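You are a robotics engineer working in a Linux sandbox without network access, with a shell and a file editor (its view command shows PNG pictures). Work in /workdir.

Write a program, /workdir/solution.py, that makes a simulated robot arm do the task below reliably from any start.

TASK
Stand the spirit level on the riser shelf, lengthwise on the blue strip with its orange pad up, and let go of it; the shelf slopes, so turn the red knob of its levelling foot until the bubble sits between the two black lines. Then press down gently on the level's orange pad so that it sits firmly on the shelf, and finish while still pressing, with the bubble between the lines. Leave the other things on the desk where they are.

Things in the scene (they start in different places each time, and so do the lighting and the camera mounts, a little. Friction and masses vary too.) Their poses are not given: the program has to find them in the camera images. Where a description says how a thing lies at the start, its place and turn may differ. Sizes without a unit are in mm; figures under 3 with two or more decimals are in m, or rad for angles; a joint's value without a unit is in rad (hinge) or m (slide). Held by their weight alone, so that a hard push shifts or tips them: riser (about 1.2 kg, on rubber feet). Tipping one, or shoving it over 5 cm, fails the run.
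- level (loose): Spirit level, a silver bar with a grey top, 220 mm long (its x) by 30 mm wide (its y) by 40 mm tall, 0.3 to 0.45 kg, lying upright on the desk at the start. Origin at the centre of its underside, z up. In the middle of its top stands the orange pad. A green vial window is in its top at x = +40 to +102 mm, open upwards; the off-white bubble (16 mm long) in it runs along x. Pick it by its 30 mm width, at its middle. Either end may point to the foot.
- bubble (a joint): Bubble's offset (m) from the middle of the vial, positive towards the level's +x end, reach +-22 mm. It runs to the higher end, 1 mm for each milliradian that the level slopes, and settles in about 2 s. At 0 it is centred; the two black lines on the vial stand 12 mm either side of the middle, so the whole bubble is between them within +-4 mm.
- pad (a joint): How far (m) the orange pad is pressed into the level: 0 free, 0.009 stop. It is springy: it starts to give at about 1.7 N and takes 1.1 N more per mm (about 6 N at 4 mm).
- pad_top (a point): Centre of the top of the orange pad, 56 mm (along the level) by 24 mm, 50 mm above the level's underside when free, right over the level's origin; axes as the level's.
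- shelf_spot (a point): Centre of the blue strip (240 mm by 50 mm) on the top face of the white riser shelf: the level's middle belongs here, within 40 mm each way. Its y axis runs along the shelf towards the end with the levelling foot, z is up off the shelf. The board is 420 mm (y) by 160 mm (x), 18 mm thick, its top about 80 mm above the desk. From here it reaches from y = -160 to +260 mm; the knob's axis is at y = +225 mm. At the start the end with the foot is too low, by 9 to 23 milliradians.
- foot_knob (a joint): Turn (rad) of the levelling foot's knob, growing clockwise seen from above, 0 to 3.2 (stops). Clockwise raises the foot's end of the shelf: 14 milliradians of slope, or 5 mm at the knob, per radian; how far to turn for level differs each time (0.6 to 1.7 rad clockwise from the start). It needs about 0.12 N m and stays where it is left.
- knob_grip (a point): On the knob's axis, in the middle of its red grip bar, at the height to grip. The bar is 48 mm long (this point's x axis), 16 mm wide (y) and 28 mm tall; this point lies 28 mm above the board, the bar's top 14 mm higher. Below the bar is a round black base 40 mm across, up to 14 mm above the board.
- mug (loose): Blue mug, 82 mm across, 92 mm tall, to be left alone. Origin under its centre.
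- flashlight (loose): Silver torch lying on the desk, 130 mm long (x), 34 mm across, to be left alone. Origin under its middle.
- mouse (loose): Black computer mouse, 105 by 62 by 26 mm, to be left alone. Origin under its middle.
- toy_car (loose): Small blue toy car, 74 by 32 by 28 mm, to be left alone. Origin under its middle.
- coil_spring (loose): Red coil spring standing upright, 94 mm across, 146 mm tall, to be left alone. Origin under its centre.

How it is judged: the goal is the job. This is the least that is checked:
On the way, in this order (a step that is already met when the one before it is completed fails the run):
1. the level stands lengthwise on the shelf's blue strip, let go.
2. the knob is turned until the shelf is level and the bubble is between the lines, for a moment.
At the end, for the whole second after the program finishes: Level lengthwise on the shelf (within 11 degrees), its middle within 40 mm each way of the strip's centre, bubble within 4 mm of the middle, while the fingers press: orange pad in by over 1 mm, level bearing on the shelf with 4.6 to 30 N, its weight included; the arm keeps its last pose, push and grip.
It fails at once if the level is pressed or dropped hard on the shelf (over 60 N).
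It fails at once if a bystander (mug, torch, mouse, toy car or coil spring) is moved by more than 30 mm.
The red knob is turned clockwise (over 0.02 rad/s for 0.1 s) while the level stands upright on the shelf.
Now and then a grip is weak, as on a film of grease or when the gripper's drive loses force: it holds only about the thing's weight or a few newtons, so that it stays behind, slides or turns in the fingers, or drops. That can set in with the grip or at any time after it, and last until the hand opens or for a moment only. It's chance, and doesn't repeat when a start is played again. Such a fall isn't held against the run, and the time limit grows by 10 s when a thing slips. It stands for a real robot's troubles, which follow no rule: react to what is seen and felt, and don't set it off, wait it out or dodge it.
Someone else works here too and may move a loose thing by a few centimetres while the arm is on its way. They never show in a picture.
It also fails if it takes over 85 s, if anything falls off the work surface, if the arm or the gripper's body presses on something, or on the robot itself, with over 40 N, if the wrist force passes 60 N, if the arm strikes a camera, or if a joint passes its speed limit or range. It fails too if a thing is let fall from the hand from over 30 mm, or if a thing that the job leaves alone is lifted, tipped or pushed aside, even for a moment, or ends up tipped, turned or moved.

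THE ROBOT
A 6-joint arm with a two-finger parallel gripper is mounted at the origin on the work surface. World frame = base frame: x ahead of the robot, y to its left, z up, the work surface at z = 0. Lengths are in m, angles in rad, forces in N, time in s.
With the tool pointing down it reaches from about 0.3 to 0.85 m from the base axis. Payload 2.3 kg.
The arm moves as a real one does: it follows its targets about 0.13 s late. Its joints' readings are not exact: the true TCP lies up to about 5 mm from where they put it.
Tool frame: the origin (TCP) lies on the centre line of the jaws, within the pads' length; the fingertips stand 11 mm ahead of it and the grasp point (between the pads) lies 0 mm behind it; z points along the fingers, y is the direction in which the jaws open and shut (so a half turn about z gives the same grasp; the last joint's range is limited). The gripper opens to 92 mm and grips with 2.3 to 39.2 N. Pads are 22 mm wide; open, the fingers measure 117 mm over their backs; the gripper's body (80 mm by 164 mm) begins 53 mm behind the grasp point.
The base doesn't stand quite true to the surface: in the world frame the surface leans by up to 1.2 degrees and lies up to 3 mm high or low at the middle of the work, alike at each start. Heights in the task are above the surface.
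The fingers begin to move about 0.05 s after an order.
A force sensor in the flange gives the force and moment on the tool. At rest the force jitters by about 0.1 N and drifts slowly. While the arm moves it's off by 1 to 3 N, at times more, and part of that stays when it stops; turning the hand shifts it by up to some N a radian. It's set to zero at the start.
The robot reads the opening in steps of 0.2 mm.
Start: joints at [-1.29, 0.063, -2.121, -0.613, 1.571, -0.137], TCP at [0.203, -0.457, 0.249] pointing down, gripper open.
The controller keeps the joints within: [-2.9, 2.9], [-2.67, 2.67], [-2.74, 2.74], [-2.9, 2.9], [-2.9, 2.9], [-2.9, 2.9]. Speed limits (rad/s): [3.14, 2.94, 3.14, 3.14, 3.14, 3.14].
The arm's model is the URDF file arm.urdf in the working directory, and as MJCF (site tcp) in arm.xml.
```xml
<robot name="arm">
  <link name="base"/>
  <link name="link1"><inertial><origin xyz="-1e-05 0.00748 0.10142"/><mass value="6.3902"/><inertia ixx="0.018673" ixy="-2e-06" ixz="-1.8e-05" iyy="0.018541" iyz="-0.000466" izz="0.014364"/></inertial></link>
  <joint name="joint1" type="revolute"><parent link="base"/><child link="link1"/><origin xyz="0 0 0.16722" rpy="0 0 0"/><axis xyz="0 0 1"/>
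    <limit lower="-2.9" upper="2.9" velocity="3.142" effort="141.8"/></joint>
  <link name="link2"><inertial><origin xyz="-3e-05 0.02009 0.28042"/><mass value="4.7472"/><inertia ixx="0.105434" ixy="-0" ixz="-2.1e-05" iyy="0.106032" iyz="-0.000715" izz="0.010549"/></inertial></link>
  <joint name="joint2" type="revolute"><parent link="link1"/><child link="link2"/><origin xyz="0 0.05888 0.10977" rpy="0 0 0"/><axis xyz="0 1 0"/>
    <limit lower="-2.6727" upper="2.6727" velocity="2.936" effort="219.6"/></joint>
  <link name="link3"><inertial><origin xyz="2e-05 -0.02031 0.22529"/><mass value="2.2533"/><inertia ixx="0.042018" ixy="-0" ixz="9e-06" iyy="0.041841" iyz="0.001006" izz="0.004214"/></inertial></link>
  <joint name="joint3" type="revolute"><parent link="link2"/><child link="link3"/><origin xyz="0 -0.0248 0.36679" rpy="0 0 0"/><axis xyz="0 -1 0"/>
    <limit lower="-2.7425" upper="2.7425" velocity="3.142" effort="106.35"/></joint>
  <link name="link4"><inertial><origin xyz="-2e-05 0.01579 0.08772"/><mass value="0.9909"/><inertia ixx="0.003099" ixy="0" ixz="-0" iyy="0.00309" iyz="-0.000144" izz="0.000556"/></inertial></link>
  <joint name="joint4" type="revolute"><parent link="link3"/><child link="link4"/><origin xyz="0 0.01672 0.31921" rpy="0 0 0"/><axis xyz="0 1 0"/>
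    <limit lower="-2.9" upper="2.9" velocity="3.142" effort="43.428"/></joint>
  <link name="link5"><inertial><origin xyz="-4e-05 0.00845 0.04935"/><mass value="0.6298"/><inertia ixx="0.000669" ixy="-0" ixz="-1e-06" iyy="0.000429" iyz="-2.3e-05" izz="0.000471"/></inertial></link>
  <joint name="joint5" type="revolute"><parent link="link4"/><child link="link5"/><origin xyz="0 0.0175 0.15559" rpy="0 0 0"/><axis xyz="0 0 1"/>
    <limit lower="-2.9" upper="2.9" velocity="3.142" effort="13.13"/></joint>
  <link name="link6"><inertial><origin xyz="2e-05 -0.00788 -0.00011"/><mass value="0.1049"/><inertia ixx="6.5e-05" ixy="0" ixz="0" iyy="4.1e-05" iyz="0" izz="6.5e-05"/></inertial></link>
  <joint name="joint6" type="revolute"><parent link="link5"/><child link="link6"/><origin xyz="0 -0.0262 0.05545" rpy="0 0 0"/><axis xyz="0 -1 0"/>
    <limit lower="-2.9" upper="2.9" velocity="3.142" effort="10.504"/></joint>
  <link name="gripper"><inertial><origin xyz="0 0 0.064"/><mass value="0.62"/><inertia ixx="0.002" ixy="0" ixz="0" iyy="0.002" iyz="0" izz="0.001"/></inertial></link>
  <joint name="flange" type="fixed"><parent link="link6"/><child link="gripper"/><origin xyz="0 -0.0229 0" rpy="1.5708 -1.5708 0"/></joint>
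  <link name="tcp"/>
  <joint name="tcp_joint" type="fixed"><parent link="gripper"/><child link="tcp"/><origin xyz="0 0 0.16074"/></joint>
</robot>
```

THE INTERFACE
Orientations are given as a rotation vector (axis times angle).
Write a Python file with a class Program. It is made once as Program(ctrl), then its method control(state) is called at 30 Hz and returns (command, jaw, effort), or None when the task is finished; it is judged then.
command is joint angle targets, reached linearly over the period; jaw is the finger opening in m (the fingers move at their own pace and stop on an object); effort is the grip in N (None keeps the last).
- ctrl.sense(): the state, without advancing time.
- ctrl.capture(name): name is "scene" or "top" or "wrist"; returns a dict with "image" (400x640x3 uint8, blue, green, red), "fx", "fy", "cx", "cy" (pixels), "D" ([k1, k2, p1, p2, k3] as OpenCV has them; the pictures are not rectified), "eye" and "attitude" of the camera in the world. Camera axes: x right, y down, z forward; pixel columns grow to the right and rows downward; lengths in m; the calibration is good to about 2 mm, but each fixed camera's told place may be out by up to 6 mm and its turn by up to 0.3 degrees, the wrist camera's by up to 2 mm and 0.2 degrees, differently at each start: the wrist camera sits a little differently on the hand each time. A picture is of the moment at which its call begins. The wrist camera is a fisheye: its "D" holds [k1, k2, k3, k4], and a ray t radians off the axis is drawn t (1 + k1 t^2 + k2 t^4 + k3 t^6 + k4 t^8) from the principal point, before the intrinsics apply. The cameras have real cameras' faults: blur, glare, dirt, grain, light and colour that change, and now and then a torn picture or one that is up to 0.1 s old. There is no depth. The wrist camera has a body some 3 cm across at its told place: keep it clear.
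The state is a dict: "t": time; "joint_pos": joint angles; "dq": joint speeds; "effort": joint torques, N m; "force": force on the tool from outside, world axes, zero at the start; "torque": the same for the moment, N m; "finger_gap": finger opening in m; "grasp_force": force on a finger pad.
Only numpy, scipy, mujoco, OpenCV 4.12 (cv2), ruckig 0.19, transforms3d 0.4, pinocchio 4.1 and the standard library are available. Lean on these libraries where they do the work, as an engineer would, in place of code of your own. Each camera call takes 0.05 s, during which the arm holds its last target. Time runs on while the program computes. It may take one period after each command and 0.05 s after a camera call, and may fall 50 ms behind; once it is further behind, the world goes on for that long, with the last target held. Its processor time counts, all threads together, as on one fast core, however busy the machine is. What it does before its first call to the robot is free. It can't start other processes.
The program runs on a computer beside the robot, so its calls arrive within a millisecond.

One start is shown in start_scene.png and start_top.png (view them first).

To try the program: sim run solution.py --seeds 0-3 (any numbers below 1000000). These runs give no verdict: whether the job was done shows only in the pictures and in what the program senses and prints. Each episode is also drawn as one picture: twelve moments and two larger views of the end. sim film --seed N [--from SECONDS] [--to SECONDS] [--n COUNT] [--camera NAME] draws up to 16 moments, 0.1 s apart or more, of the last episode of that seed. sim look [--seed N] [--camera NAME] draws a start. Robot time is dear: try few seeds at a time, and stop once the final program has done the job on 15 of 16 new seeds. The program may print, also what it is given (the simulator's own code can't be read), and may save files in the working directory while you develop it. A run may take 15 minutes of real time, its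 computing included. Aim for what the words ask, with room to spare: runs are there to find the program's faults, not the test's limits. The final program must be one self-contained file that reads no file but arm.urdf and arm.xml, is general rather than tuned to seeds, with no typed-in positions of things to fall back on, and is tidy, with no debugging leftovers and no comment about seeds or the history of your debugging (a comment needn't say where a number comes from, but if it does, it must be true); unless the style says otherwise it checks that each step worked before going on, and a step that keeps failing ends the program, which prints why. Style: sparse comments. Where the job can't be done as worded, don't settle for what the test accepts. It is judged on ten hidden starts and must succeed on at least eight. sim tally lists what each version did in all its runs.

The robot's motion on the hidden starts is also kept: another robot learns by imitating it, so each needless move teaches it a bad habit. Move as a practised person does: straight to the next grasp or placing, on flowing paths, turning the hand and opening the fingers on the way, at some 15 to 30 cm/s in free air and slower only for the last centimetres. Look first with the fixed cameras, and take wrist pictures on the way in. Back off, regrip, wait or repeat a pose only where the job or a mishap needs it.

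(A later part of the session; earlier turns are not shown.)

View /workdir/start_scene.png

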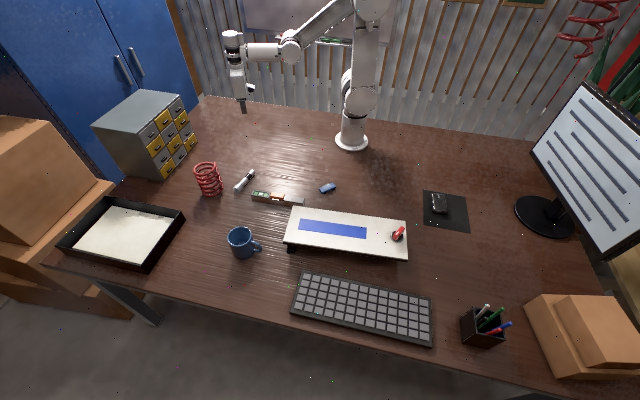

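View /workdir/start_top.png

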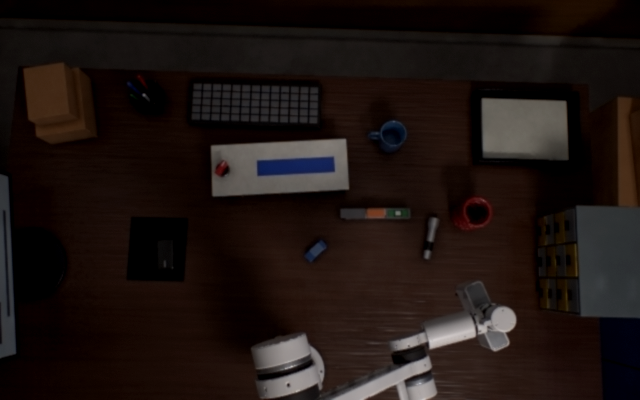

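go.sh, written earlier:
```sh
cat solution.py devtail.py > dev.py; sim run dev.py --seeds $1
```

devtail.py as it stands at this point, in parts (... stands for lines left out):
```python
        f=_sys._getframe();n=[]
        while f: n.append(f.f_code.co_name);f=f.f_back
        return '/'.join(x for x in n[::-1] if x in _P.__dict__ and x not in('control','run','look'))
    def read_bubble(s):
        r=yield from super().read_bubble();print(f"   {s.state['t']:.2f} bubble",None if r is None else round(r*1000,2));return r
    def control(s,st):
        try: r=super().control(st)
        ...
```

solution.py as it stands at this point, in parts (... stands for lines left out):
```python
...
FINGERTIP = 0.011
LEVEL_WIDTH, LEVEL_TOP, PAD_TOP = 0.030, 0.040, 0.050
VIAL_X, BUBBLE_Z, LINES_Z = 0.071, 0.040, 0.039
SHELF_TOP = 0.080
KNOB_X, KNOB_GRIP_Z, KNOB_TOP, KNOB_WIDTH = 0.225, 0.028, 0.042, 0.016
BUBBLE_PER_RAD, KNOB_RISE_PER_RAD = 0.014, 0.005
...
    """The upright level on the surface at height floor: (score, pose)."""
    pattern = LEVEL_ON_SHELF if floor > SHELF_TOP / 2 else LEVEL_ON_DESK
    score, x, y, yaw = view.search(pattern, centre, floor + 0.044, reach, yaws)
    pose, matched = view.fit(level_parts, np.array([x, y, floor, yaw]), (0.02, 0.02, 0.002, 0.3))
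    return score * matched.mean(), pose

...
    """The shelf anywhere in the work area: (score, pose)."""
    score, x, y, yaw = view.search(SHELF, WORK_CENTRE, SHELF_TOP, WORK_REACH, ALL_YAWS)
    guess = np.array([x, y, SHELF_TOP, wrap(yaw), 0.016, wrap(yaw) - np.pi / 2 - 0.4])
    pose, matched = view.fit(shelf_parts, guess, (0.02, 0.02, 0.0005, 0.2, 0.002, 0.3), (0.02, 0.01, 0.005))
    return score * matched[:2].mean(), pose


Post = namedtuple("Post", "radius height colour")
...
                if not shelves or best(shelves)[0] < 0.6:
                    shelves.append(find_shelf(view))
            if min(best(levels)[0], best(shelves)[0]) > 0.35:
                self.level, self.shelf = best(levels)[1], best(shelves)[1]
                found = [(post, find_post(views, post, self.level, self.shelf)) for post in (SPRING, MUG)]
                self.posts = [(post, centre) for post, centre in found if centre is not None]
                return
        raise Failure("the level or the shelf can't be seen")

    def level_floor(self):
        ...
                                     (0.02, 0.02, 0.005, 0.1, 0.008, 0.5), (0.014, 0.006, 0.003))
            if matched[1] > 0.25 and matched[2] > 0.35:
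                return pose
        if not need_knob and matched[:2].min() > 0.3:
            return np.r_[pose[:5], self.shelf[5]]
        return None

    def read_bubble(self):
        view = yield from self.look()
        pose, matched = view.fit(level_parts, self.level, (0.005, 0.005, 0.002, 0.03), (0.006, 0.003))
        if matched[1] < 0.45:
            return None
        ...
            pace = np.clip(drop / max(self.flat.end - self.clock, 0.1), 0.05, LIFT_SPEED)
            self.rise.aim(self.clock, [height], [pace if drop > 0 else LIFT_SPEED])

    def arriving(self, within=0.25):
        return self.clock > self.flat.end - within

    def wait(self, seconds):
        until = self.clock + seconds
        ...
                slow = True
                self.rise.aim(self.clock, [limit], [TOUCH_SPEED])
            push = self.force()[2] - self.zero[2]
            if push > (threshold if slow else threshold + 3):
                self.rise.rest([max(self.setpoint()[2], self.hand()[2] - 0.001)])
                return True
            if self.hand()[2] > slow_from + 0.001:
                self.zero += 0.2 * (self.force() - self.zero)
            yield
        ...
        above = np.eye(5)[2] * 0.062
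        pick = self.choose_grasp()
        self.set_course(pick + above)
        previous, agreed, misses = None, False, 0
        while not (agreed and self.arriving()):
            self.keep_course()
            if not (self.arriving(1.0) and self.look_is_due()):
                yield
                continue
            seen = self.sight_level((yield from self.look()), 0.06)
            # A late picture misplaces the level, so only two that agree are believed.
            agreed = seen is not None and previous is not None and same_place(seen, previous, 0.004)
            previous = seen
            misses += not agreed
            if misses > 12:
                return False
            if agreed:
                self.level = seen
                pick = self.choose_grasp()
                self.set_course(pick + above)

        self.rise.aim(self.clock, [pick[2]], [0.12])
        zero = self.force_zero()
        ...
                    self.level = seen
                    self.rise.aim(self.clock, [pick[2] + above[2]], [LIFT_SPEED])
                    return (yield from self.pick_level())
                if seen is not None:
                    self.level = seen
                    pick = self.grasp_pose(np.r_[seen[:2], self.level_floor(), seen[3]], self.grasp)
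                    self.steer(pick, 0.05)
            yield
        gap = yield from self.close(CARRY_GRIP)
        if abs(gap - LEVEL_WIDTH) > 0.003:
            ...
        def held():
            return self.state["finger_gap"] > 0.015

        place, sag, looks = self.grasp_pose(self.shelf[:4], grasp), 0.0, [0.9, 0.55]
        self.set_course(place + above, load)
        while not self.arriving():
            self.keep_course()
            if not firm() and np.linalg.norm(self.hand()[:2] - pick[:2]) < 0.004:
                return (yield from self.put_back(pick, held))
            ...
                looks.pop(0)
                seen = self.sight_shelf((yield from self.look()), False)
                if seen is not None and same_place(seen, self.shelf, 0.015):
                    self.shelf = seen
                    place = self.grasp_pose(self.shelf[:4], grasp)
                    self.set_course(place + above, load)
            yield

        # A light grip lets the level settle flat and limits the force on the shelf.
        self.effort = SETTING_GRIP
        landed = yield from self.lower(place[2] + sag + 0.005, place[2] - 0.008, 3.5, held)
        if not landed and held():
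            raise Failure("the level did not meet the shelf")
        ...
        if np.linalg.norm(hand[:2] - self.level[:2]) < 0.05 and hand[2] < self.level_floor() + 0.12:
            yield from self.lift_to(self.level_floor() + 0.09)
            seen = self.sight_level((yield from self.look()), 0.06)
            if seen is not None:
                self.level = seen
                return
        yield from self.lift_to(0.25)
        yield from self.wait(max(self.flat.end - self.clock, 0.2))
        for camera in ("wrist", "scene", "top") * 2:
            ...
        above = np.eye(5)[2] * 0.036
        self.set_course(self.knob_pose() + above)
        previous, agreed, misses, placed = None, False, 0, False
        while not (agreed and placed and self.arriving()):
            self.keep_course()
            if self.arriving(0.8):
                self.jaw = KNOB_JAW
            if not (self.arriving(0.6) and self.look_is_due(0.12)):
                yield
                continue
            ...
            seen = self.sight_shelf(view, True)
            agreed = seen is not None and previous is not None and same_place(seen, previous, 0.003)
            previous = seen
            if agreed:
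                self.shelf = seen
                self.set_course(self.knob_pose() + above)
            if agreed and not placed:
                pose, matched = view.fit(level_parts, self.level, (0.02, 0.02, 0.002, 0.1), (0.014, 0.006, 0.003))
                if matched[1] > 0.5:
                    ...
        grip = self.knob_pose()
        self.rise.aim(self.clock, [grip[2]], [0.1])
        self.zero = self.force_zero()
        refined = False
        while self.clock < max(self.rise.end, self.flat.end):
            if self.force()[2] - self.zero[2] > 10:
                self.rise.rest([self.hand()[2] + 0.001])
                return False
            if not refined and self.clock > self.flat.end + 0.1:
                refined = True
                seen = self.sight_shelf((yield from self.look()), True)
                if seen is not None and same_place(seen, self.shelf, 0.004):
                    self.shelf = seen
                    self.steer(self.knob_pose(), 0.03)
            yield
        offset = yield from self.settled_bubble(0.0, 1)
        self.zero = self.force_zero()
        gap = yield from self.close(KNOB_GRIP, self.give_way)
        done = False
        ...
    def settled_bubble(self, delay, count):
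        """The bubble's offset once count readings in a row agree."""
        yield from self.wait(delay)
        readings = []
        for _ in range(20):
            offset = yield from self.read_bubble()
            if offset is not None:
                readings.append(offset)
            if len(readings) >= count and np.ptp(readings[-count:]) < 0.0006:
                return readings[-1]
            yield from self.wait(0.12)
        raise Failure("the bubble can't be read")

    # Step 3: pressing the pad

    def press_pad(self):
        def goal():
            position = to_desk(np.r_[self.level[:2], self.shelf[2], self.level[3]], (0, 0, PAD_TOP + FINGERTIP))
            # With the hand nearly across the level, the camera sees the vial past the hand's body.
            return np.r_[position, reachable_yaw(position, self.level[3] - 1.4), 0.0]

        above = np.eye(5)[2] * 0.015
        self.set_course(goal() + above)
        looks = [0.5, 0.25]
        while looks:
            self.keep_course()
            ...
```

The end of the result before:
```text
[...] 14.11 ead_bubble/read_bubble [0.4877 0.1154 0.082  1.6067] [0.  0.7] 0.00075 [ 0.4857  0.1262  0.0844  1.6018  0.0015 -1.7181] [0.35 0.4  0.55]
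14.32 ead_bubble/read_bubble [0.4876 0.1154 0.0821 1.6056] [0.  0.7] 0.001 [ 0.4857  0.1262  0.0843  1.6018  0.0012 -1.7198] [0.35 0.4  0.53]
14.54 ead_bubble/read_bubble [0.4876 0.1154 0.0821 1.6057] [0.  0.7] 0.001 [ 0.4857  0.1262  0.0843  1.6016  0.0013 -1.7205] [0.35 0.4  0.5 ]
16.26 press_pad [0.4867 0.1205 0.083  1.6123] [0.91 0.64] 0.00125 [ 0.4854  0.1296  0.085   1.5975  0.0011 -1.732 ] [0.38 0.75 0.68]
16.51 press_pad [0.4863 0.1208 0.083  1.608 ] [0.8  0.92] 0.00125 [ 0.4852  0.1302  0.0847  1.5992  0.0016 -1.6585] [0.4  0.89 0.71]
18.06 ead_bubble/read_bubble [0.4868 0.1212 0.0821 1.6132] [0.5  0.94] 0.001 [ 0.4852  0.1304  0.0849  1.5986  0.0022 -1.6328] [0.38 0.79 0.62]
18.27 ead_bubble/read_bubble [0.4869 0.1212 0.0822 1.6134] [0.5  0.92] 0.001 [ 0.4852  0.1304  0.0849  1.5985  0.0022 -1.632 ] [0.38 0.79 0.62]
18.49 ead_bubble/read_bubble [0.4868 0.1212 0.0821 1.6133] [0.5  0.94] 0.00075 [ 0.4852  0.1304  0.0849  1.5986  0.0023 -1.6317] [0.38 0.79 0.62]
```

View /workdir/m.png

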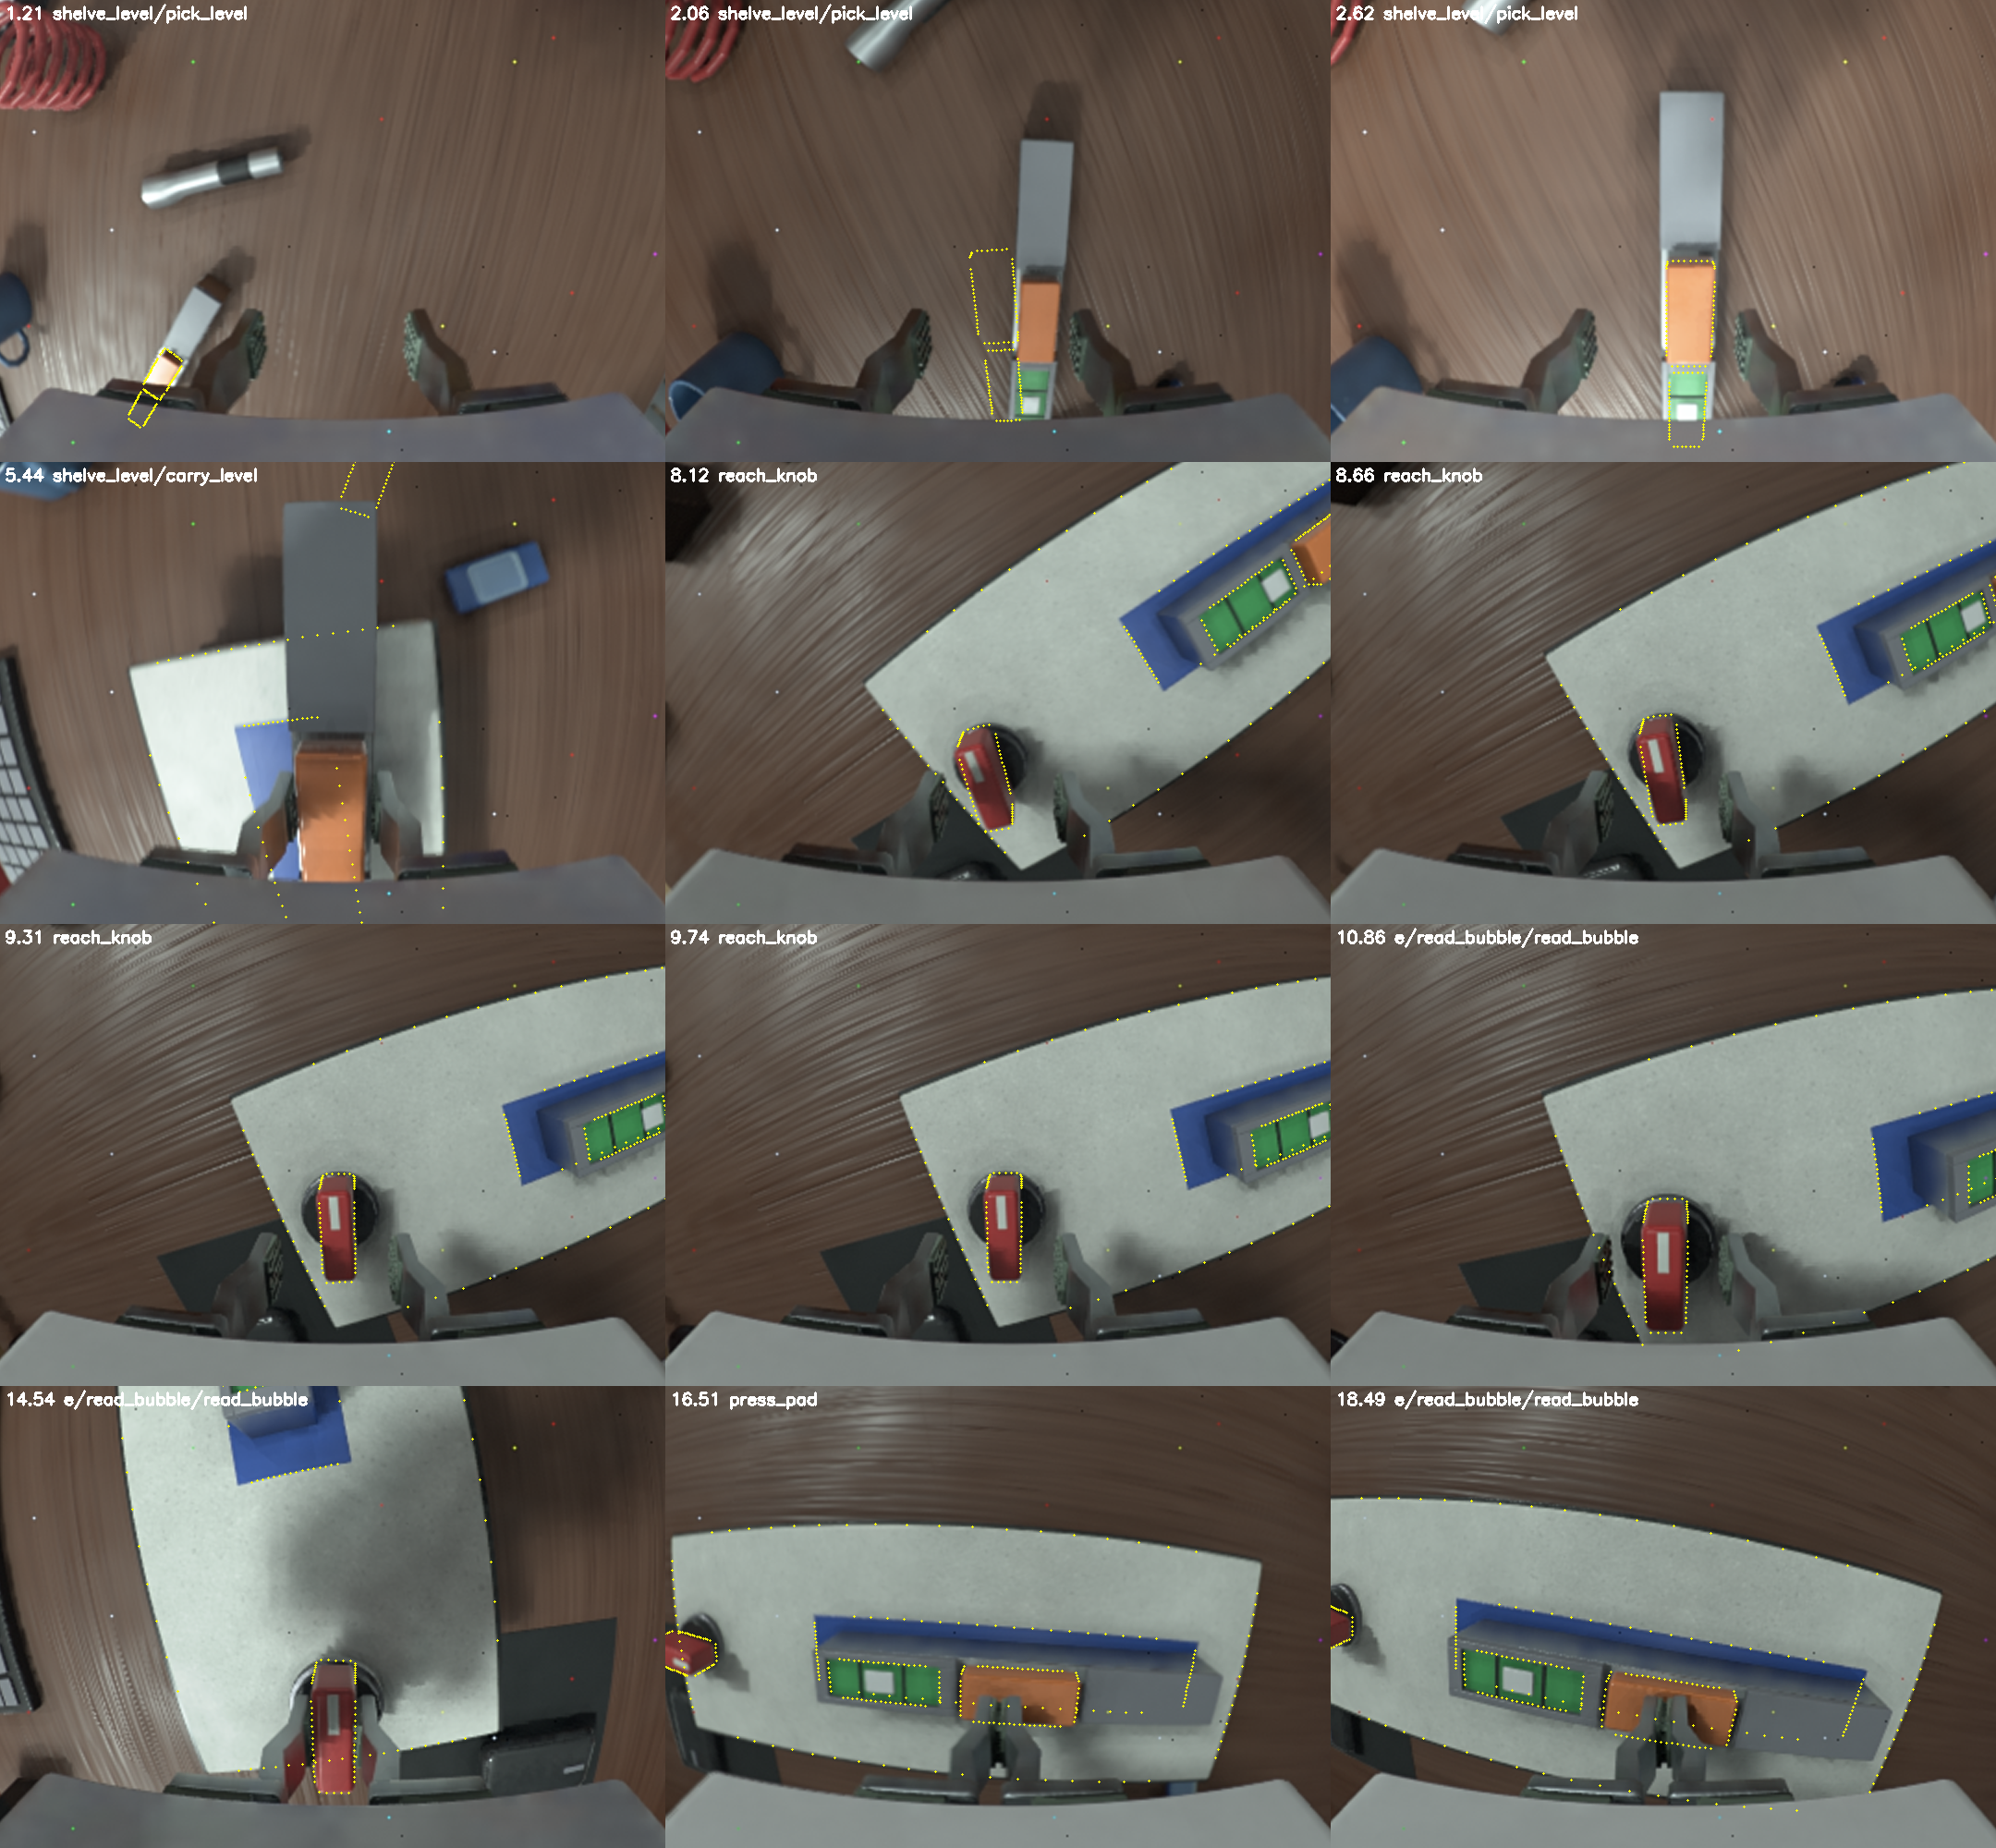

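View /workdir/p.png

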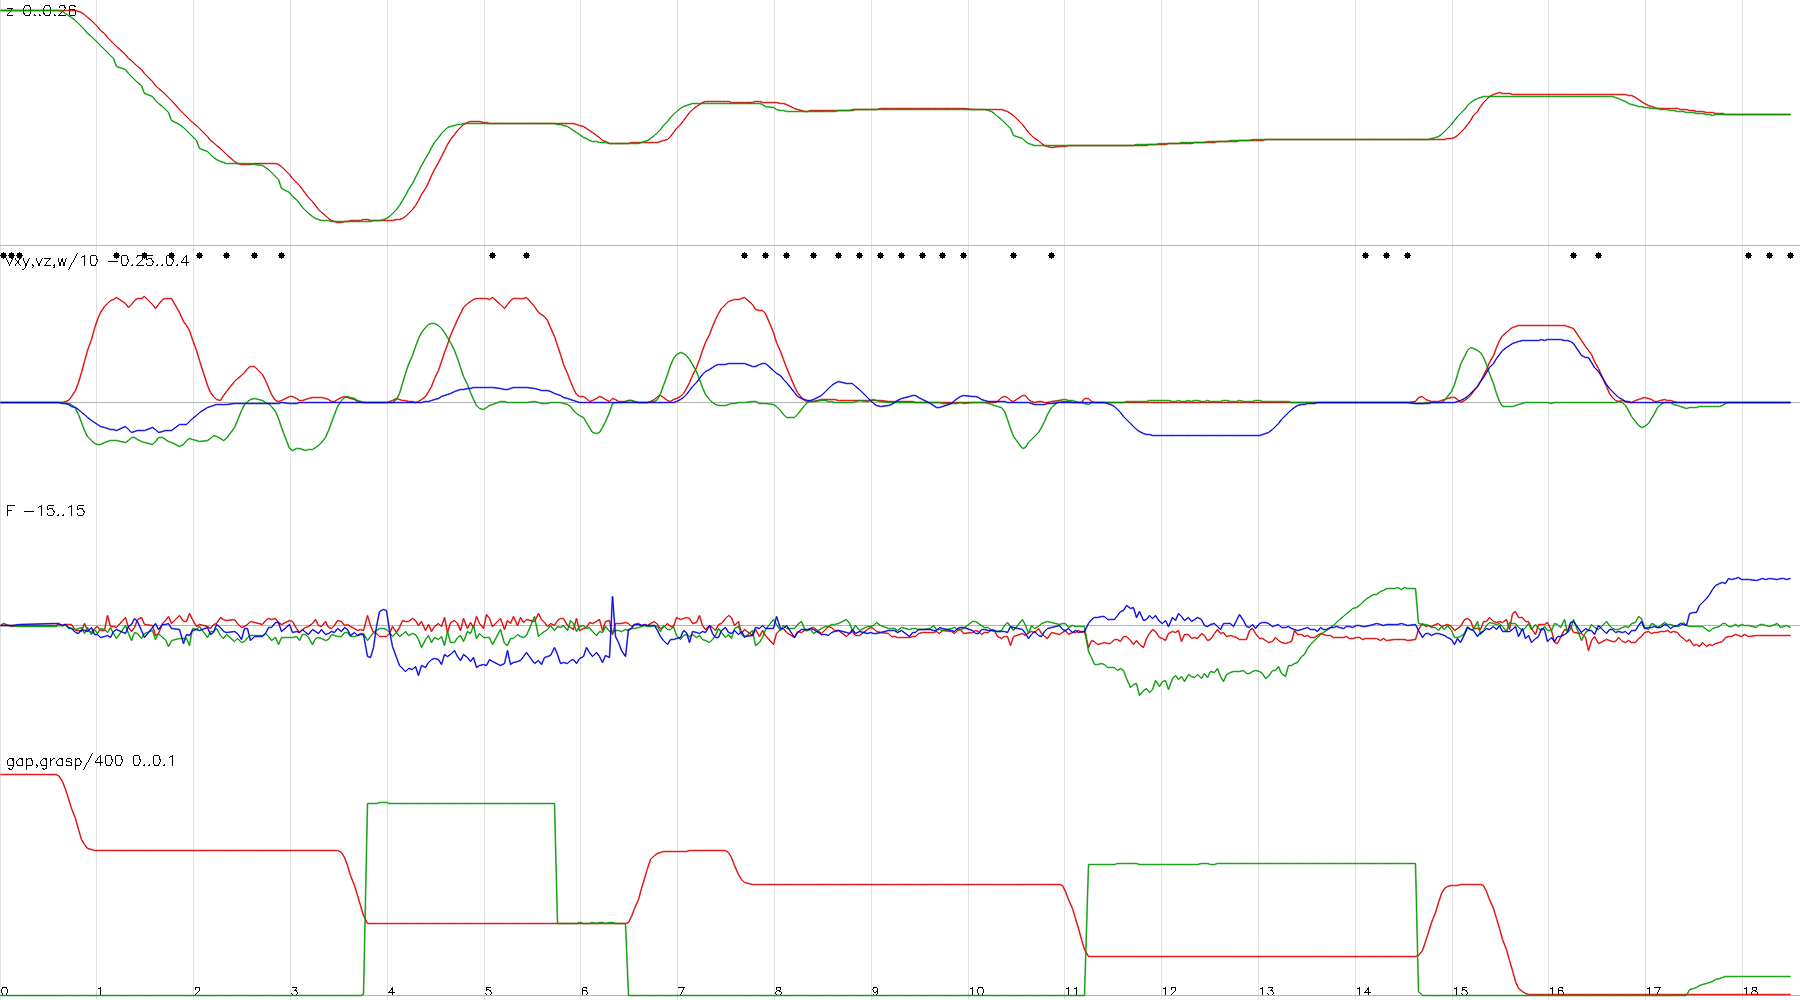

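```bash
cd /workdir; cat > ed.py <<'E'
def edit(pairs,f='solution.py'):
    s=open(f).read()
    for a,b in pairs:
        assert s.count(a)==1,(s.count(a),a)
        s=s.replace(a,b)
    open(f,'w').write(s)
def between(a,b,new,f='solution.py'):
    s=open(f).read();i=s.index(a);j=s.index(b,i);open(f,'w').write(s[:i]+new+s[j:])
E
python - <<'E'
from ed import *
edit([("SHELF_TOP = 0.080","SHELF_TOP = 0.082"),
("(0.02, 0.02, 0.002, 0.3))","(0.02, 0.02, 0.0003, 0.3))"),
("""    pose, matched = view.fit(shelf_parts, guess, (0.02, 0.02, 0.0005, 0.2, 0.002, 0.3), (0.02, 0.01, 0.005))
    return score * matched[:2].mean(), pose
""","""    quality, pose = fit_distant_shelf(view, guess)
    return score * quality, pose


def fit_distant_shelf(view, guess):
    pose, matched = view.fit(shelf_parts, guess, (0.02, 0.02, 0.0005, 0.2, 0.002, 0.3), (0.02, 0.01, 0.005))
    return matched[:2].mean(), pose
"""),
("""                self.level, self.shelf = best(levels)[1], best(shelves)[1]
""","""                self.level, self.shelf = best(levels)[1], best(shelves)[1]
                fits = [pose for quality, pose in (fit_distant_shelf(view, self.shelf) for view in views)
                        if quality > 0.5 and same_place(pose, self.shelf, 0.025)]
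                self.shelf = np.mean(fits or [self.shelf], axis=0)
"""),
("""    def arriving(self, within=0.25):
        return self.clock > self.flat.end - within
""","""    def arriving(self, within):
        return self.clock > self.flat.end - within

    def may_descend(self):
        times, needed = self.course
        return self.arriving(0.4) and np.all(needed[times >= self.clock] < needed[-1] + 0.005)
"""),
("""        previous, agreed, misses = None, False, 0
        while not (agreed and self.arriving()):
            self.keep_course()
            if not (self.arriving(1.0) and self.look_is_due()):
                yield
                continue
            seen = self.sight_level((yield from self.look()), 0.06)
            # A late picture misplaces the level, so only two that agree are believed.
            agreed = seen is not None and previous is not None and same_place(seen, previous, 0.004)
            previous = seen
            misses += not agreed
            if misses > 12:
                return False
            if agreed:
""","""        previous, agreed, misses = None, False, 0
        while not (agreed and self.may_descend()):
            self.keep_course()
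            if not (self.arriving(1.1) and self.look_is_due()):
                yield
                continue
            camera = "wrist" if self.arriving(0.6) else "scene"
            seen = self.sight_level((yield from self.look(camera)), 0.06)
            # A late wrist picture misplaces the level, so it takes two that agree to go down.
            agreed = (camera == "wrist" and seen is not None and previous is not None
                      and same_place(seen, previous, 0.005))
            moved = camera == "scene" and seen is not None and not same_place(seen, self.level, 0.012)
            previous = seen
            misses += not agreed
            if misses > 12:
                return False
            if agreed or moved:
"""),
("place, sag, looks = self.grasp_pose(self.shelf[:4], grasp), 0.0, [0.9, 0.55]","place, sag, looks = self.grasp_pose(self.shelf[:4], grasp), 0.0, [0.8, 0.5]"),
("        while not self.arriving():\n","        while looks or not self.may_descend():\n"),
("""                    self.shelf = seen
                    place =""","""                    self.shelf[[0, 1, 3, 5]] = seen[[0, 1, 3, 5]]
                    place ="""),
("place[2] + sag + 0.005","place[2] + sag + 0.007"),
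("if not need_knob and matched[:2].min() > 0.3:","if not need_knob and matched[:2].min() > 0.2:"),
("""            if push > (threshold if slow else threshold + 3):
                self.rise.rest([max(self.setpoint()[2], self.hand()[2] - 0.001)])
                return True
""","""            if push > (threshold if slow else threshold + 6):
                self.rise.rest([self.hand()[2] - 0.0012])
                return True
"""),
("""        while not (agreed and placed and self.arriving()):""","""        while not (agreed and placed and self.may_descend()):"""),
("if not (self.arriving(0.6) and self.look_is_due(0.12)):","if not (self.arriving(0.8) and self.look_is_due(0.12)):"),
("""            if agreed:
                self.shelf = seen
                self.set_course(self.knob_pose() + above)
            if agreed and not placed:
""","""            if seen is not None:
                self.shelf = seen if agreed else np.r_[self.shelf[:5], self.shelf[3] + seen[5] - seen[3]]
                self.set_course(self.knob_pose() + above)
            if agreed and not placed:
"""),
("""        refined = False
        while self.clock < max(self.rise.end, self.flat.end):
            if self.force()[2] - self.zero[2] > 10:
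                self.rise.rest([self.hand()[2] + 0.001])
                return False
            if not refined and self.clock > self.flat.end + 0.1:
                refined = True
                seen = self.sight_shelf((yield from self.look()), True)
                if seen is not None and same_place(seen, self.shelf, 0.004):
                    self.shelf = seen
                    self.steer(self.knob_pose(), 0.03)
            yield
        offset = yield from self.settled_bubble(0.0, 1)
""","""        readings = []
        while self.clock < max(self.rise.end, self.flat.end):
            if self.force()[2] - self.zero[2] > 10:
                self.rise.rest([self.hand()[2] + 0.001])
                return False
            if self.look_is_due(0.12):
                view = yield from self.look()
                readings.append(self.read_bubble(view))
                seen = self.sight_shelf(view, True) if self.clock < self.rise.end - 0.1 else None
                if seen is not None and same_place(seen, self.shelf, 0.004):
                    self.shelf = seen
                    self.steer(self.knob_pose(), 0.05)
            yield
        readings = [r for r in readings if r is not None]
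        offset = np.median(readings) if len(readings) > 1 else (yield from self.settled_bubble(0.0, 2))
"""),
("""    def read_bubble(self):
        view = yield from self.look()
""","""    def read_bubble(self, view):
"""),
("offset = yield from self.read_bubble()","offset = self.read_bubble((yield from self.look()))"),
("looks = [0.5, 0.25]","looks = [0.65, 0.4]"),
])
edit([("def read_bubble(s):\n        r=yield from super().read_bubble()","def read_bubble(s,v):\n        r=super().read_bubble(v)")],'devtail.py')
E
sh go.sh 10-15
```

```text
seed 10: ran (17.87 s, 0.26 s of it while the program computed)
  peaks (forces smoothed over 0.04 s; joint_speed as a share of its limit): {'wrist_N': 7.73, 'joint_speed': 0.75}
  printed:
    d/r_1799223272.956.pkl
    0.00 survey [ 0.2018 -0.4541  0.2544 -1.153  -0.0086] F[0. 0. 0.] gap 91.9
    0.20 shelve_level/pick_level [ 0.2018 -0.4542  0.2544 -1.153  -0.0087] F[ 0.1 -0.1 -0.1] gap 91.9
    2.74 shelve_level/pick_level/close [ 0.4012 -0.3545  0.025  -0.6128  0.0073] F[-0.4 -1.  -1. ] gap 60.1
    3.14 shelve_level/carry_level [ 0.403  -0.3564  0.0268 -0.6132 -0.0014] F[-0.4 -1.2 -0.1] gap 29.7
    5.08 shelve_level/carry_level/lower [ 0.5304 -0.0496  0.1347  1.3033 -0.    ] F[ 2.6 -1.4 -3.6] gap 29.7
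    6.14 shelve_level/carry_level [ 0.5461 -0.0334  0.1105  1.421   0.0002] F[ 1.2 -1.1  2.9] gap 29.9
    6.24 shelve_level/carry_level/release [ 0.5467 -0.0335  0.1104  1.421   0.0003] F[-0.  -0.4  8. ] gap 29.9
    6.38 reach_knob [ 0.5465 -0.0335  0.1102  1.421   0.0002] F[ 2.2 -0.9 -0.5] gap 36.2
    8.56 turn_knob [ 0.5774  0.174   0.1516 -0.8293 -0.0002] F[-0.7 -0.5  0.3] gap 46.0
       8.59 bubble -15.25
       8.81 bubble -15.5
       9.03 bubble -15.5
       9.24 bubble -15.75
       9.46 bubble -15.5
    9.54 turn_knob/close [ 0.5845  0.1875  0.1074 -0.8282  0.0001] F[-0.7 -0.5 -0.5] gap 46.0
    9.94 turn_knob/twist [ 0.5844  0.1868  0.1076 -0.8245 -0.0024] F[-2.9 -5.9  2.1] gap 16.1
    11.71 turn_knob/settled_bubble [ 0.5842  0.1865  0.1134 -1.926  -0.0009] F[ 2.9 -3.2 -0.6] gap 15.9
       12.38 bubble -0.75
       12.59 bubble -0.5
       12.81 bubble -0.5
    12.81 turn_knob/release [ 0.5842  0.1865  0.1132 -1.9309 -0.0001] F[ 3.2 -3.4  0.8] gap 15.9
    12.99 press_pad [ 0.5837  0.1872  0.1129 -1.9316  0.002 ] F[0.2 0.7 0.3] gap 22.1
    14.72 press_pad/lower [ 0.5537 -0.0156  0.1615 -0.1353 -0.0026] F[-0.  -1.7  0.2] gap 0.4
    15.72 press_pad/settled_bubble [ 0.548  -0.0298  0.1425  0.0335 -0.0022] F[-0.7 -0.3  5.6] gap 0.4
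       16.09 bubble 0.25
       16.31 bubble 0.25
       16.52 bubble 0.0
    Pressing with 6.5 N, bubble at +0.0 mm
    16.52  [ 0.548  -0.0298  0.1416  0.0336 -0.002 ] F[ 0.2 -1.   6.4] gap 0.4
    level [ 0.5492 -0.0299  0.0808  1.4612] shelf [ 0.5481 -0.0349  0.0832  1.4087 -0.0005 -1.9314] Grasp(flip=0.0, shift=np.float64(0.0), height=0.026, pitch=np.float64(0.0))
seed 11: ran (18.84 s, 0.51 s of it while the program computed)
  peaks (forces smoothed over 0.04 s; joint_speed as a share of its limit): {'wrist_N': 7.08, 'joint_speed': 0.79}
  printed:
    d/r_1799223272.863.pkl
    0.00 survey [ 0.2018 -0.4541  0.2544 -1.153  -0.0087] F[0. 0. 0.] gap 91.9
    0.20 shelve_level/pick_level [ 0.2017 -0.4541  0.2544 -1.153  -0.0086] F[-0.  -0.1  0.3] gap 91.9
    3.46 shelve_level/pick_level/close [ 0.3785 -0.2002  0.0246  0.9265  0.0002] F[2.6 2.2 0.5] gap 60.1
    3.86 shelve_level/carry_level [ 0.3809 -0.2028  0.0272  0.925   0.0001] F[1.  2.8 3.4] gap 29.7
    5.99 shelve_level/carry_level/lower [ 0.5122  0.0779  0.1337 -1.5104  0.0001] F[-0.5 -0.4 -3.5] gap 29.7
    7.03 shelve_level/carry_level [ 0.5335  0.1188  0.1107 -1.7812  0.0003] F[-2.5  0.8  2.6] gap 29.9
    7.12 shelve_level/carry_level/release [ 0.5341  0.1189  0.1105 -1.7811  0.001 ] F[-3.1  0.4  7.8] gap 29.9
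    7.26 reach_knob [ 0.534   0.1189  0.1103 -1.7811  0.0009] F[-1.   0.4  0.3] gap 36.2
    9.64 turn_knob [ 0.5787  0.3389  0.1481 -0.7678 -0.0005] F[ 1.  -0.2  0.6] gap 46.0
       9.71 bubble -15.75
       9.93 bubble -15.75
       10.14 bubble -16.0
       10.36 bubble None
    10.44 turn_knob/close [ 0.5788  0.3377  0.1064 -0.7266  0.0011] F[0.6 0.3 0.2] gap 46.0
    10.84 turn_knob/twist [ 0.5793  0.3377  0.1075 -0.7247 -0.0006] F[-1.8 -2.7  0.1] gap 16.1
    12.64 turn_knob/settled_bubble [ 0.5795  0.3376  0.1134 -1.8469  0.0011] F[ 3.5 -0.1 -2.1] gap 15.9
       13.31 bubble 1.0
       13.53 bubble 1.0
       13.74 bubble 1.0
    13.74 turn_knob/release [ 0.5795  0.3376  0.1134 -1.8498  0.0008] F[ 4.4 -0.1 -2.3] gap 15.9
    13.93 press_pad [ 0.579   0.3377  0.113  -1.8504  0.0007] F[-0.5  0.4 -0.8] gap 22.1
    15.59 press_pad/lower [ 0.5392  0.1368  0.1634 -0.1956 -0.0025] F[ 1.7 -0.6  0.6] gap 0.4
    16.73 press_pad/settled_bubble [ 0.534   0.1174  0.1424 -0.0258 -0.0019] F[-0.7  0.6  6.2] gap 0.4
       17.06 bubble 0.5
       17.27 bubble 0.25
       17.49 bubble 0.25
    Pressing with 6.1 N, bubble at +0.2 mm
    17.49  [ 0.534   0.1174  0.1415 -0.0258 -0.0017] F[0.1 1.3 7. ] gap 0.4
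    level [0.5335 0.118  0.0806 1.3919] shelf [ 0.5309  0.1176  0.0848  1.3548  0.0057 -1.8495] Grasp(flip=3.141592653589793, shift=np.float64(0.0), height=0.026, pitch=np.float64(0.0))
seed 12: ran (3.23 s, 0.33 s of it while the program computed)
  peaks (forces smoothed over 0.04 s; joint_speed as a share of its limit): {'wrist_N': 1.51, 'joint_speed': 0.4}
  printed:
    d/r_1799223272.768.pkl
    0.00 survey [ 0.2018 -0.4541  0.2544 -1.153  -0.0086] F[0. 0. 0.] gap 91.9
    0.20 shelve_level/pick_level [ 0.2017 -0.4541  0.2544 -1.153  -0.0086] F[-0.1  0.   0.1] gap 91.9
    Stopped: there is no room for the hand around the level
    1.88  [ 0.4418 -0.3995  0.1598 -0.8613 -0.3724] F[-1.1  0.3  0.2] gap 60.1
    level [ 0.5453 -0.4061 -0.0001  2.3753] shelf [ 0.4692  0.1334  0.082   1.4287  0.0151 -0.7305] Grasp(flip=3.141592653589793, shift=np.float64(0.03), height=0.026, pitch=np.float64(-0.5))
seed 13: ran (18.52 s, 0.27 s of it while the program computed)
  peaks (forces smoothed over 0.04 s; joint_speed as a share of its limit): {'wrist_N': 8.18, 'joint_speed': 0.74}; upsets: ['level was moved 32 mm at 1.5 s']
  printed:
    d/r_1799223273.052.pkl
    0.00 survey [ 0.2018 -0.4541  0.2544 -1.153  -0.0086] F[0. 0. 0.] gap 91.9
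    0.20 shelve_level/pick_level [ 0.2017 -0.4541  0.2544 -1.153  -0.0086] F[ 0.1 -0.1  0.1] gap 91.9
    3.18 shelve_level/pick_level/close [ 0.4998 -0.3103  0.0255 -0.0094  0.0044] F[ 1.6 -1.9  0.1] gap 60.1
    3.58 shelve_level/carry_level [ 0.5014 -0.3116  0.0267 -0.0093 -0.0009] F[ 2.1 -1.9  1.1] gap 29.7
    5.78 shelve_level/carry_level/lower [ 0.5791  0.0863  0.1354 -1.4316 -0.0006] F[ 2.1  3.1 -4. ] gap 29.7
    6.92 shelve_level/carry_level [ 0.5972  0.1394  0.1104 -1.6788  0.0004] F[-1.1  0.8  5.1] gap 29.9
    7.02 shelve_level/carry_level/release [ 0.5977  0.1395  0.1103 -1.6788  0.0008] F[-1.4  1.   8.8] gap 29.9
    7.15 reach_knob [ 0.5974  0.1395  0.11   -1.6788  0.0008] F[1.3 1.2 0.2] gap 36.2
    9.32 turn_knob [ 0.6174  0.3621  0.1485 -0.8949  0.0002] F[ 0.6 -0.9  0.1] gap 46.0
       9.38 bubble -13.0
       9.60 bubble -13.25
       9.82 bubble -13.25
       10.03 bubble -13.25
    10.22 turn_knob/close [ 0.6165  0.359   0.1099 -0.8125  0.0001] F[ 1.2 -0.3 -0. ] gap 46.0
    10.62 turn_knob/twist [ 0.6164  0.3588  0.1102 -0.806  -0.0002] F[-0.2 -0.4  0.9] gap 15.9
    12.22 turn_knob/settled_bubble [ 0.6161  0.3581  0.1146 -1.7495 -0.    ] F[-3.2 -2.1  2.3] gap 15.9
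       12.88 bubble -0.25
       13.10 bubble 0.0
       13.32 bubble 0.0
    13.32 turn_knob/release [ 0.6161  0.3581  0.1146 -1.7522 -0.    ] F[-3.1 -1.7  2.1] gap 15.9
    13.50 press_pad [ 0.6161  0.3583  0.1147 -1.7527  0.0004] F[1.  1.8 0.1] gap 22.1
    15.17 press_pad/lower [ 0.5998  0.1563  0.165  -0.0966 -0.0025] F[ 1.  -2.3  1.1] gap 0.4
    16.40 press_pad/settled_bubble [ 0.5992  0.1379  0.1428  0.0768 -0.0018] F[ 0.1 -2.   6. ] gap 0.4
       16.73 bubble 1.0
       16.95 bubble 1.0
       17.17 bubble 1.0
    Pressing with 6.6 N, bubble at +1.0 mm
    17.17  [ 0.5992  0.1379  0.1419  0.0768 -0.0016] F[ 1.  -1.3  7.2] gap 0.4
    level [0.5974 0.1389 0.0824 1.4724] shelf [ 0.591   0.1347  0.0863  1.4581  0.0064 -1.7524] Grasp(flip=3.141592653589793, shift=np.float64(0.0), height=0.026, pitch=np.float64(0.0))
seed 14: ran (18.98 s, 0.22 s of it while the program computed)
  peaks (forces smoothed over 0.04 s; joint_speed as a share of its limit): {'wrist_N': 7.33, 'joint_speed': 0.73}
  printed:
    d/r_1799223282.045.pkl
    0.00 survey [ 0.2017 -0.4541  0.2544 -1.153  -0.0086] F[0. 0. 0.] gap 91.9
    0.20 shelve_level/pick_level [ 0.2018 -0.4541  0.2544 -1.153  -0.0086] F[ 0.3  0.1 -0. ] gap 91.9
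    3.03 shelve_level/pick_level/close [ 0.4577 -0.2069  0.0251 -1.8489  0.0015] F[-0.7  0.1 -0.7] gap 60.1
    3.43 shelve_level/carry_level [ 0.4596 -0.2087  0.0269 -1.8501 -0.0003] F[ 0.1  1.6 -2.5] gap 29.7
    6.13 shelve_level/carry_level/lower [ 0.6136 -0.0168  0.1342  1.4722  0.    ] F[ 0.6  0.9 -5. ] gap 29.7
    7.23 shelve_level/carry_level [0.635  0.0084 0.1102 1.7289 0.0004] F[-0.7  1.   0.7] gap 29.9
    7.33 shelve_level/carry_level/release [0.6355 0.0084 0.1101 1.729  0.001 ] F[-1.4  0.9  5.1] gap 29.9
    7.47 reach_knob [0.6354 0.0084 0.1099 1.7289 0.0008] F[ 0.4  0.6 -0.4] gap 36.2
    9.33 turn_knob [ 0.6072  0.1956  0.1584 -0.1765 -0.0041] F[ 0.3 -0.2 -0. ] gap 46.0
       9.37 bubble -18.75
       9.58 bubble -18.75
       9.80 bubble -19.0
       10.02 bubble -19.0
       10.23 bubble -19.25
    10.32 turn_knob/close [ 0.6004  0.2298  0.1083 -0.386  -0.0001] F[ 0.5  0.1 -0.7] gap 46.0
    10.72 turn_knob/twist [ 0.6004  0.2297  0.1086 -0.3918 -0.0019] F[-1.4 -2.9  1.2] gap 16.1
    12.75 turn_knob/settled_bubble [ 0.6002  0.2288  0.1154 -1.7447 -0.0002] F[ 1.5 -3.5  1.6] gap 16.1
       13.42 bubble 0.0
       13.63 bubble 0.25
       13.85 bubble -0.25
    13.85 turn_knob/release [ 0.6     0.2287  0.1153 -1.749   0.001 ] F[ 2.1 -0.1  4. ] gap 16.1
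    14.03 press_pad [ 0.5992  0.229   0.1145 -1.7497  0.0017] F[ 0.3  1.  -0.8] gap 22.3
    15.83 press_pad/lower [ 0.6318  0.0238  0.1636  0.1737 -0.0038] F[-0.3  0.9 -0.1] gap 0.4
    16.87 press_pad/settled_bubble [ 0.6349  0.009   0.1438  0.3334 -0.0017] F[-1.4  0.5  4.9] gap 0.4
       17.20 bubble 1.0
       17.42 bubble 0.75
       17.63 bubble 0.75
    Pressing with 6.4 N, bubble at +0.8 mm
    17.63  [ 0.6348  0.009   0.1428  0.3334 -0.0014] F[0.  1.  6.3] gap 0.4
    level [0.6342 0.0093 0.0827 1.7383] shelf [ 0.6337  0.0071  0.0849  1.7211  0.0006 -1.7491] Grasp(flip=0.0, shift=np.float64(0.0), height=0.026, pitch=np.float64(0.0))
seed 15: ran (18.42 s, 0.28 s of it while the program computed)
  peaks (forces smoothed over 0.04 s; joint_speed as a share of its limit): {'wrist_N': 10.37, 'joint_speed': 0.74}
  printed:
    d/r_1799223311.393.pkl
    0.00 survey [ 0.2017 -0.4541  0.2544 -1.153  -0.0086] F[0. 0. 0.] gap 91.9
    0.20 shelve_level/pick_level [ 0.2017 -0.4542  0.2544 -1.153  -0.0086] F[ 0.   0.1 -0.1] gap 91.9
    2.83 shelve_level/pick_level/close [ 0.4337 -0.3642  0.0249 -0.0549  0.0052] F[-2.  -0.3  0.4] gap 60.1
    3.23 shelve_level/carry_level [ 0.4354 -0.3661  0.0268 -0.0553 -0.001 ] F[-2.1  0.1  1. ] gap 29.7
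    5.47 shelve_level/carry_level/lower [ 0.5236  0.0408  0.1343 -1.5837  0.0002] F[-0.1  1.5 -2.4] gap 29.7
    6.40 shelve_level/carry_level [ 0.5355  0.0909  0.1126 -1.7722  0.0006] F[-1.6 -0.9  7.3] gap 29.9
    6.50 shelve_level/carry_level/release [ 0.5362  0.091   0.1125 -1.7721  0.0012] F[-2.8 -0.6 11.5] gap 29.9
    6.63 reach_knob [ 0.5358  0.091   0.1122 -1.7721  0.0008] F[ 0.1 -0.5  0.9] gap 36.2
    9.02 turn_knob [ 0.5802  0.311   0.1473 -0.9116  0.0001] F[-0.9 -0.3  1. ] gap 46.0
       9.08 bubble -16.25
       9.30 bubble -16.0
       9.52 bubble -16.25
       9.73 bubble -16.5
    9.82 turn_knob/close [ 0.581   0.3102  0.1083 -0.8818  0.0008] F[-1.3 -0.1  1.2] gap 46.0
    10.22 turn_knob/twist [ 0.5815  0.3093  0.1092 -0.8818 -0.0016] F[-5.2 -2.9  4.1] gap 15.9
    12.05 turn_knob/settled_bubble [ 0.5805  0.3085  0.1152 -2.0378 -0.    ] F[-4.  -3.8  0.4] gap 15.9
       12.72 bubble -0.25
       12.93 bubble 0.0
       13.15 bubble -0.25
    13.15 turn_knob/release [ 0.5803  0.3086  0.1151 -2.0419 -0.0001] F[-2.  -4.2  1.9] gap 15.9
    13.33 press_pad [ 0.5801  0.3088  0.1151 -2.0426  0.0008] F[ 0.4 -1.5  0.5] gap 22.1
    15.10 press_pad/lower [ 0.5439  0.1064  0.1638 -0.1854 -0.0029] F[-1.1 -0.7  1.2] gap 0.4
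    16.30 press_pad/settled_bubble [ 0.5385  0.0945  0.142  -0.0243 -0.0019] F[-4.   0.4  6.6] gap 0.4
       16.63 bubble 0.25
       16.85 bubble 0.25
       17.07 bubble 0.0
    Pressing with 6.5 N, bubble at +0.0 mm
    17.07  [ 0.5386  0.0945  0.1411 -0.0243 -0.0018] F[-4.2  0.5  7.8] gap 0.4
    level [0.5372 0.0955 0.0825 1.3755] shelf [ 0.5348  0.0897  0.0852  1.3622 -0.0005 -2.0418] Grasp(flip=3.141592653589793, shift=np.float64(0.0), height=0.026, pitch=np.float64(0.0))
seed 10 drawn, picture: /workdir/pics/film_15_10.png
seed 11 drawn, picture: /workdir/pics/film_15_11.png
seed 12 drawn, picture: /workdir/pics/film_15_12.png
seed 13 drawn, picture: /workdir/pics/film_15_13.png
seed 14 drawn, picture: /workdir/pics/film_15_14.png
seed 15 drawn, picture: /workdir/pics/film_15_15.png
6 run
```

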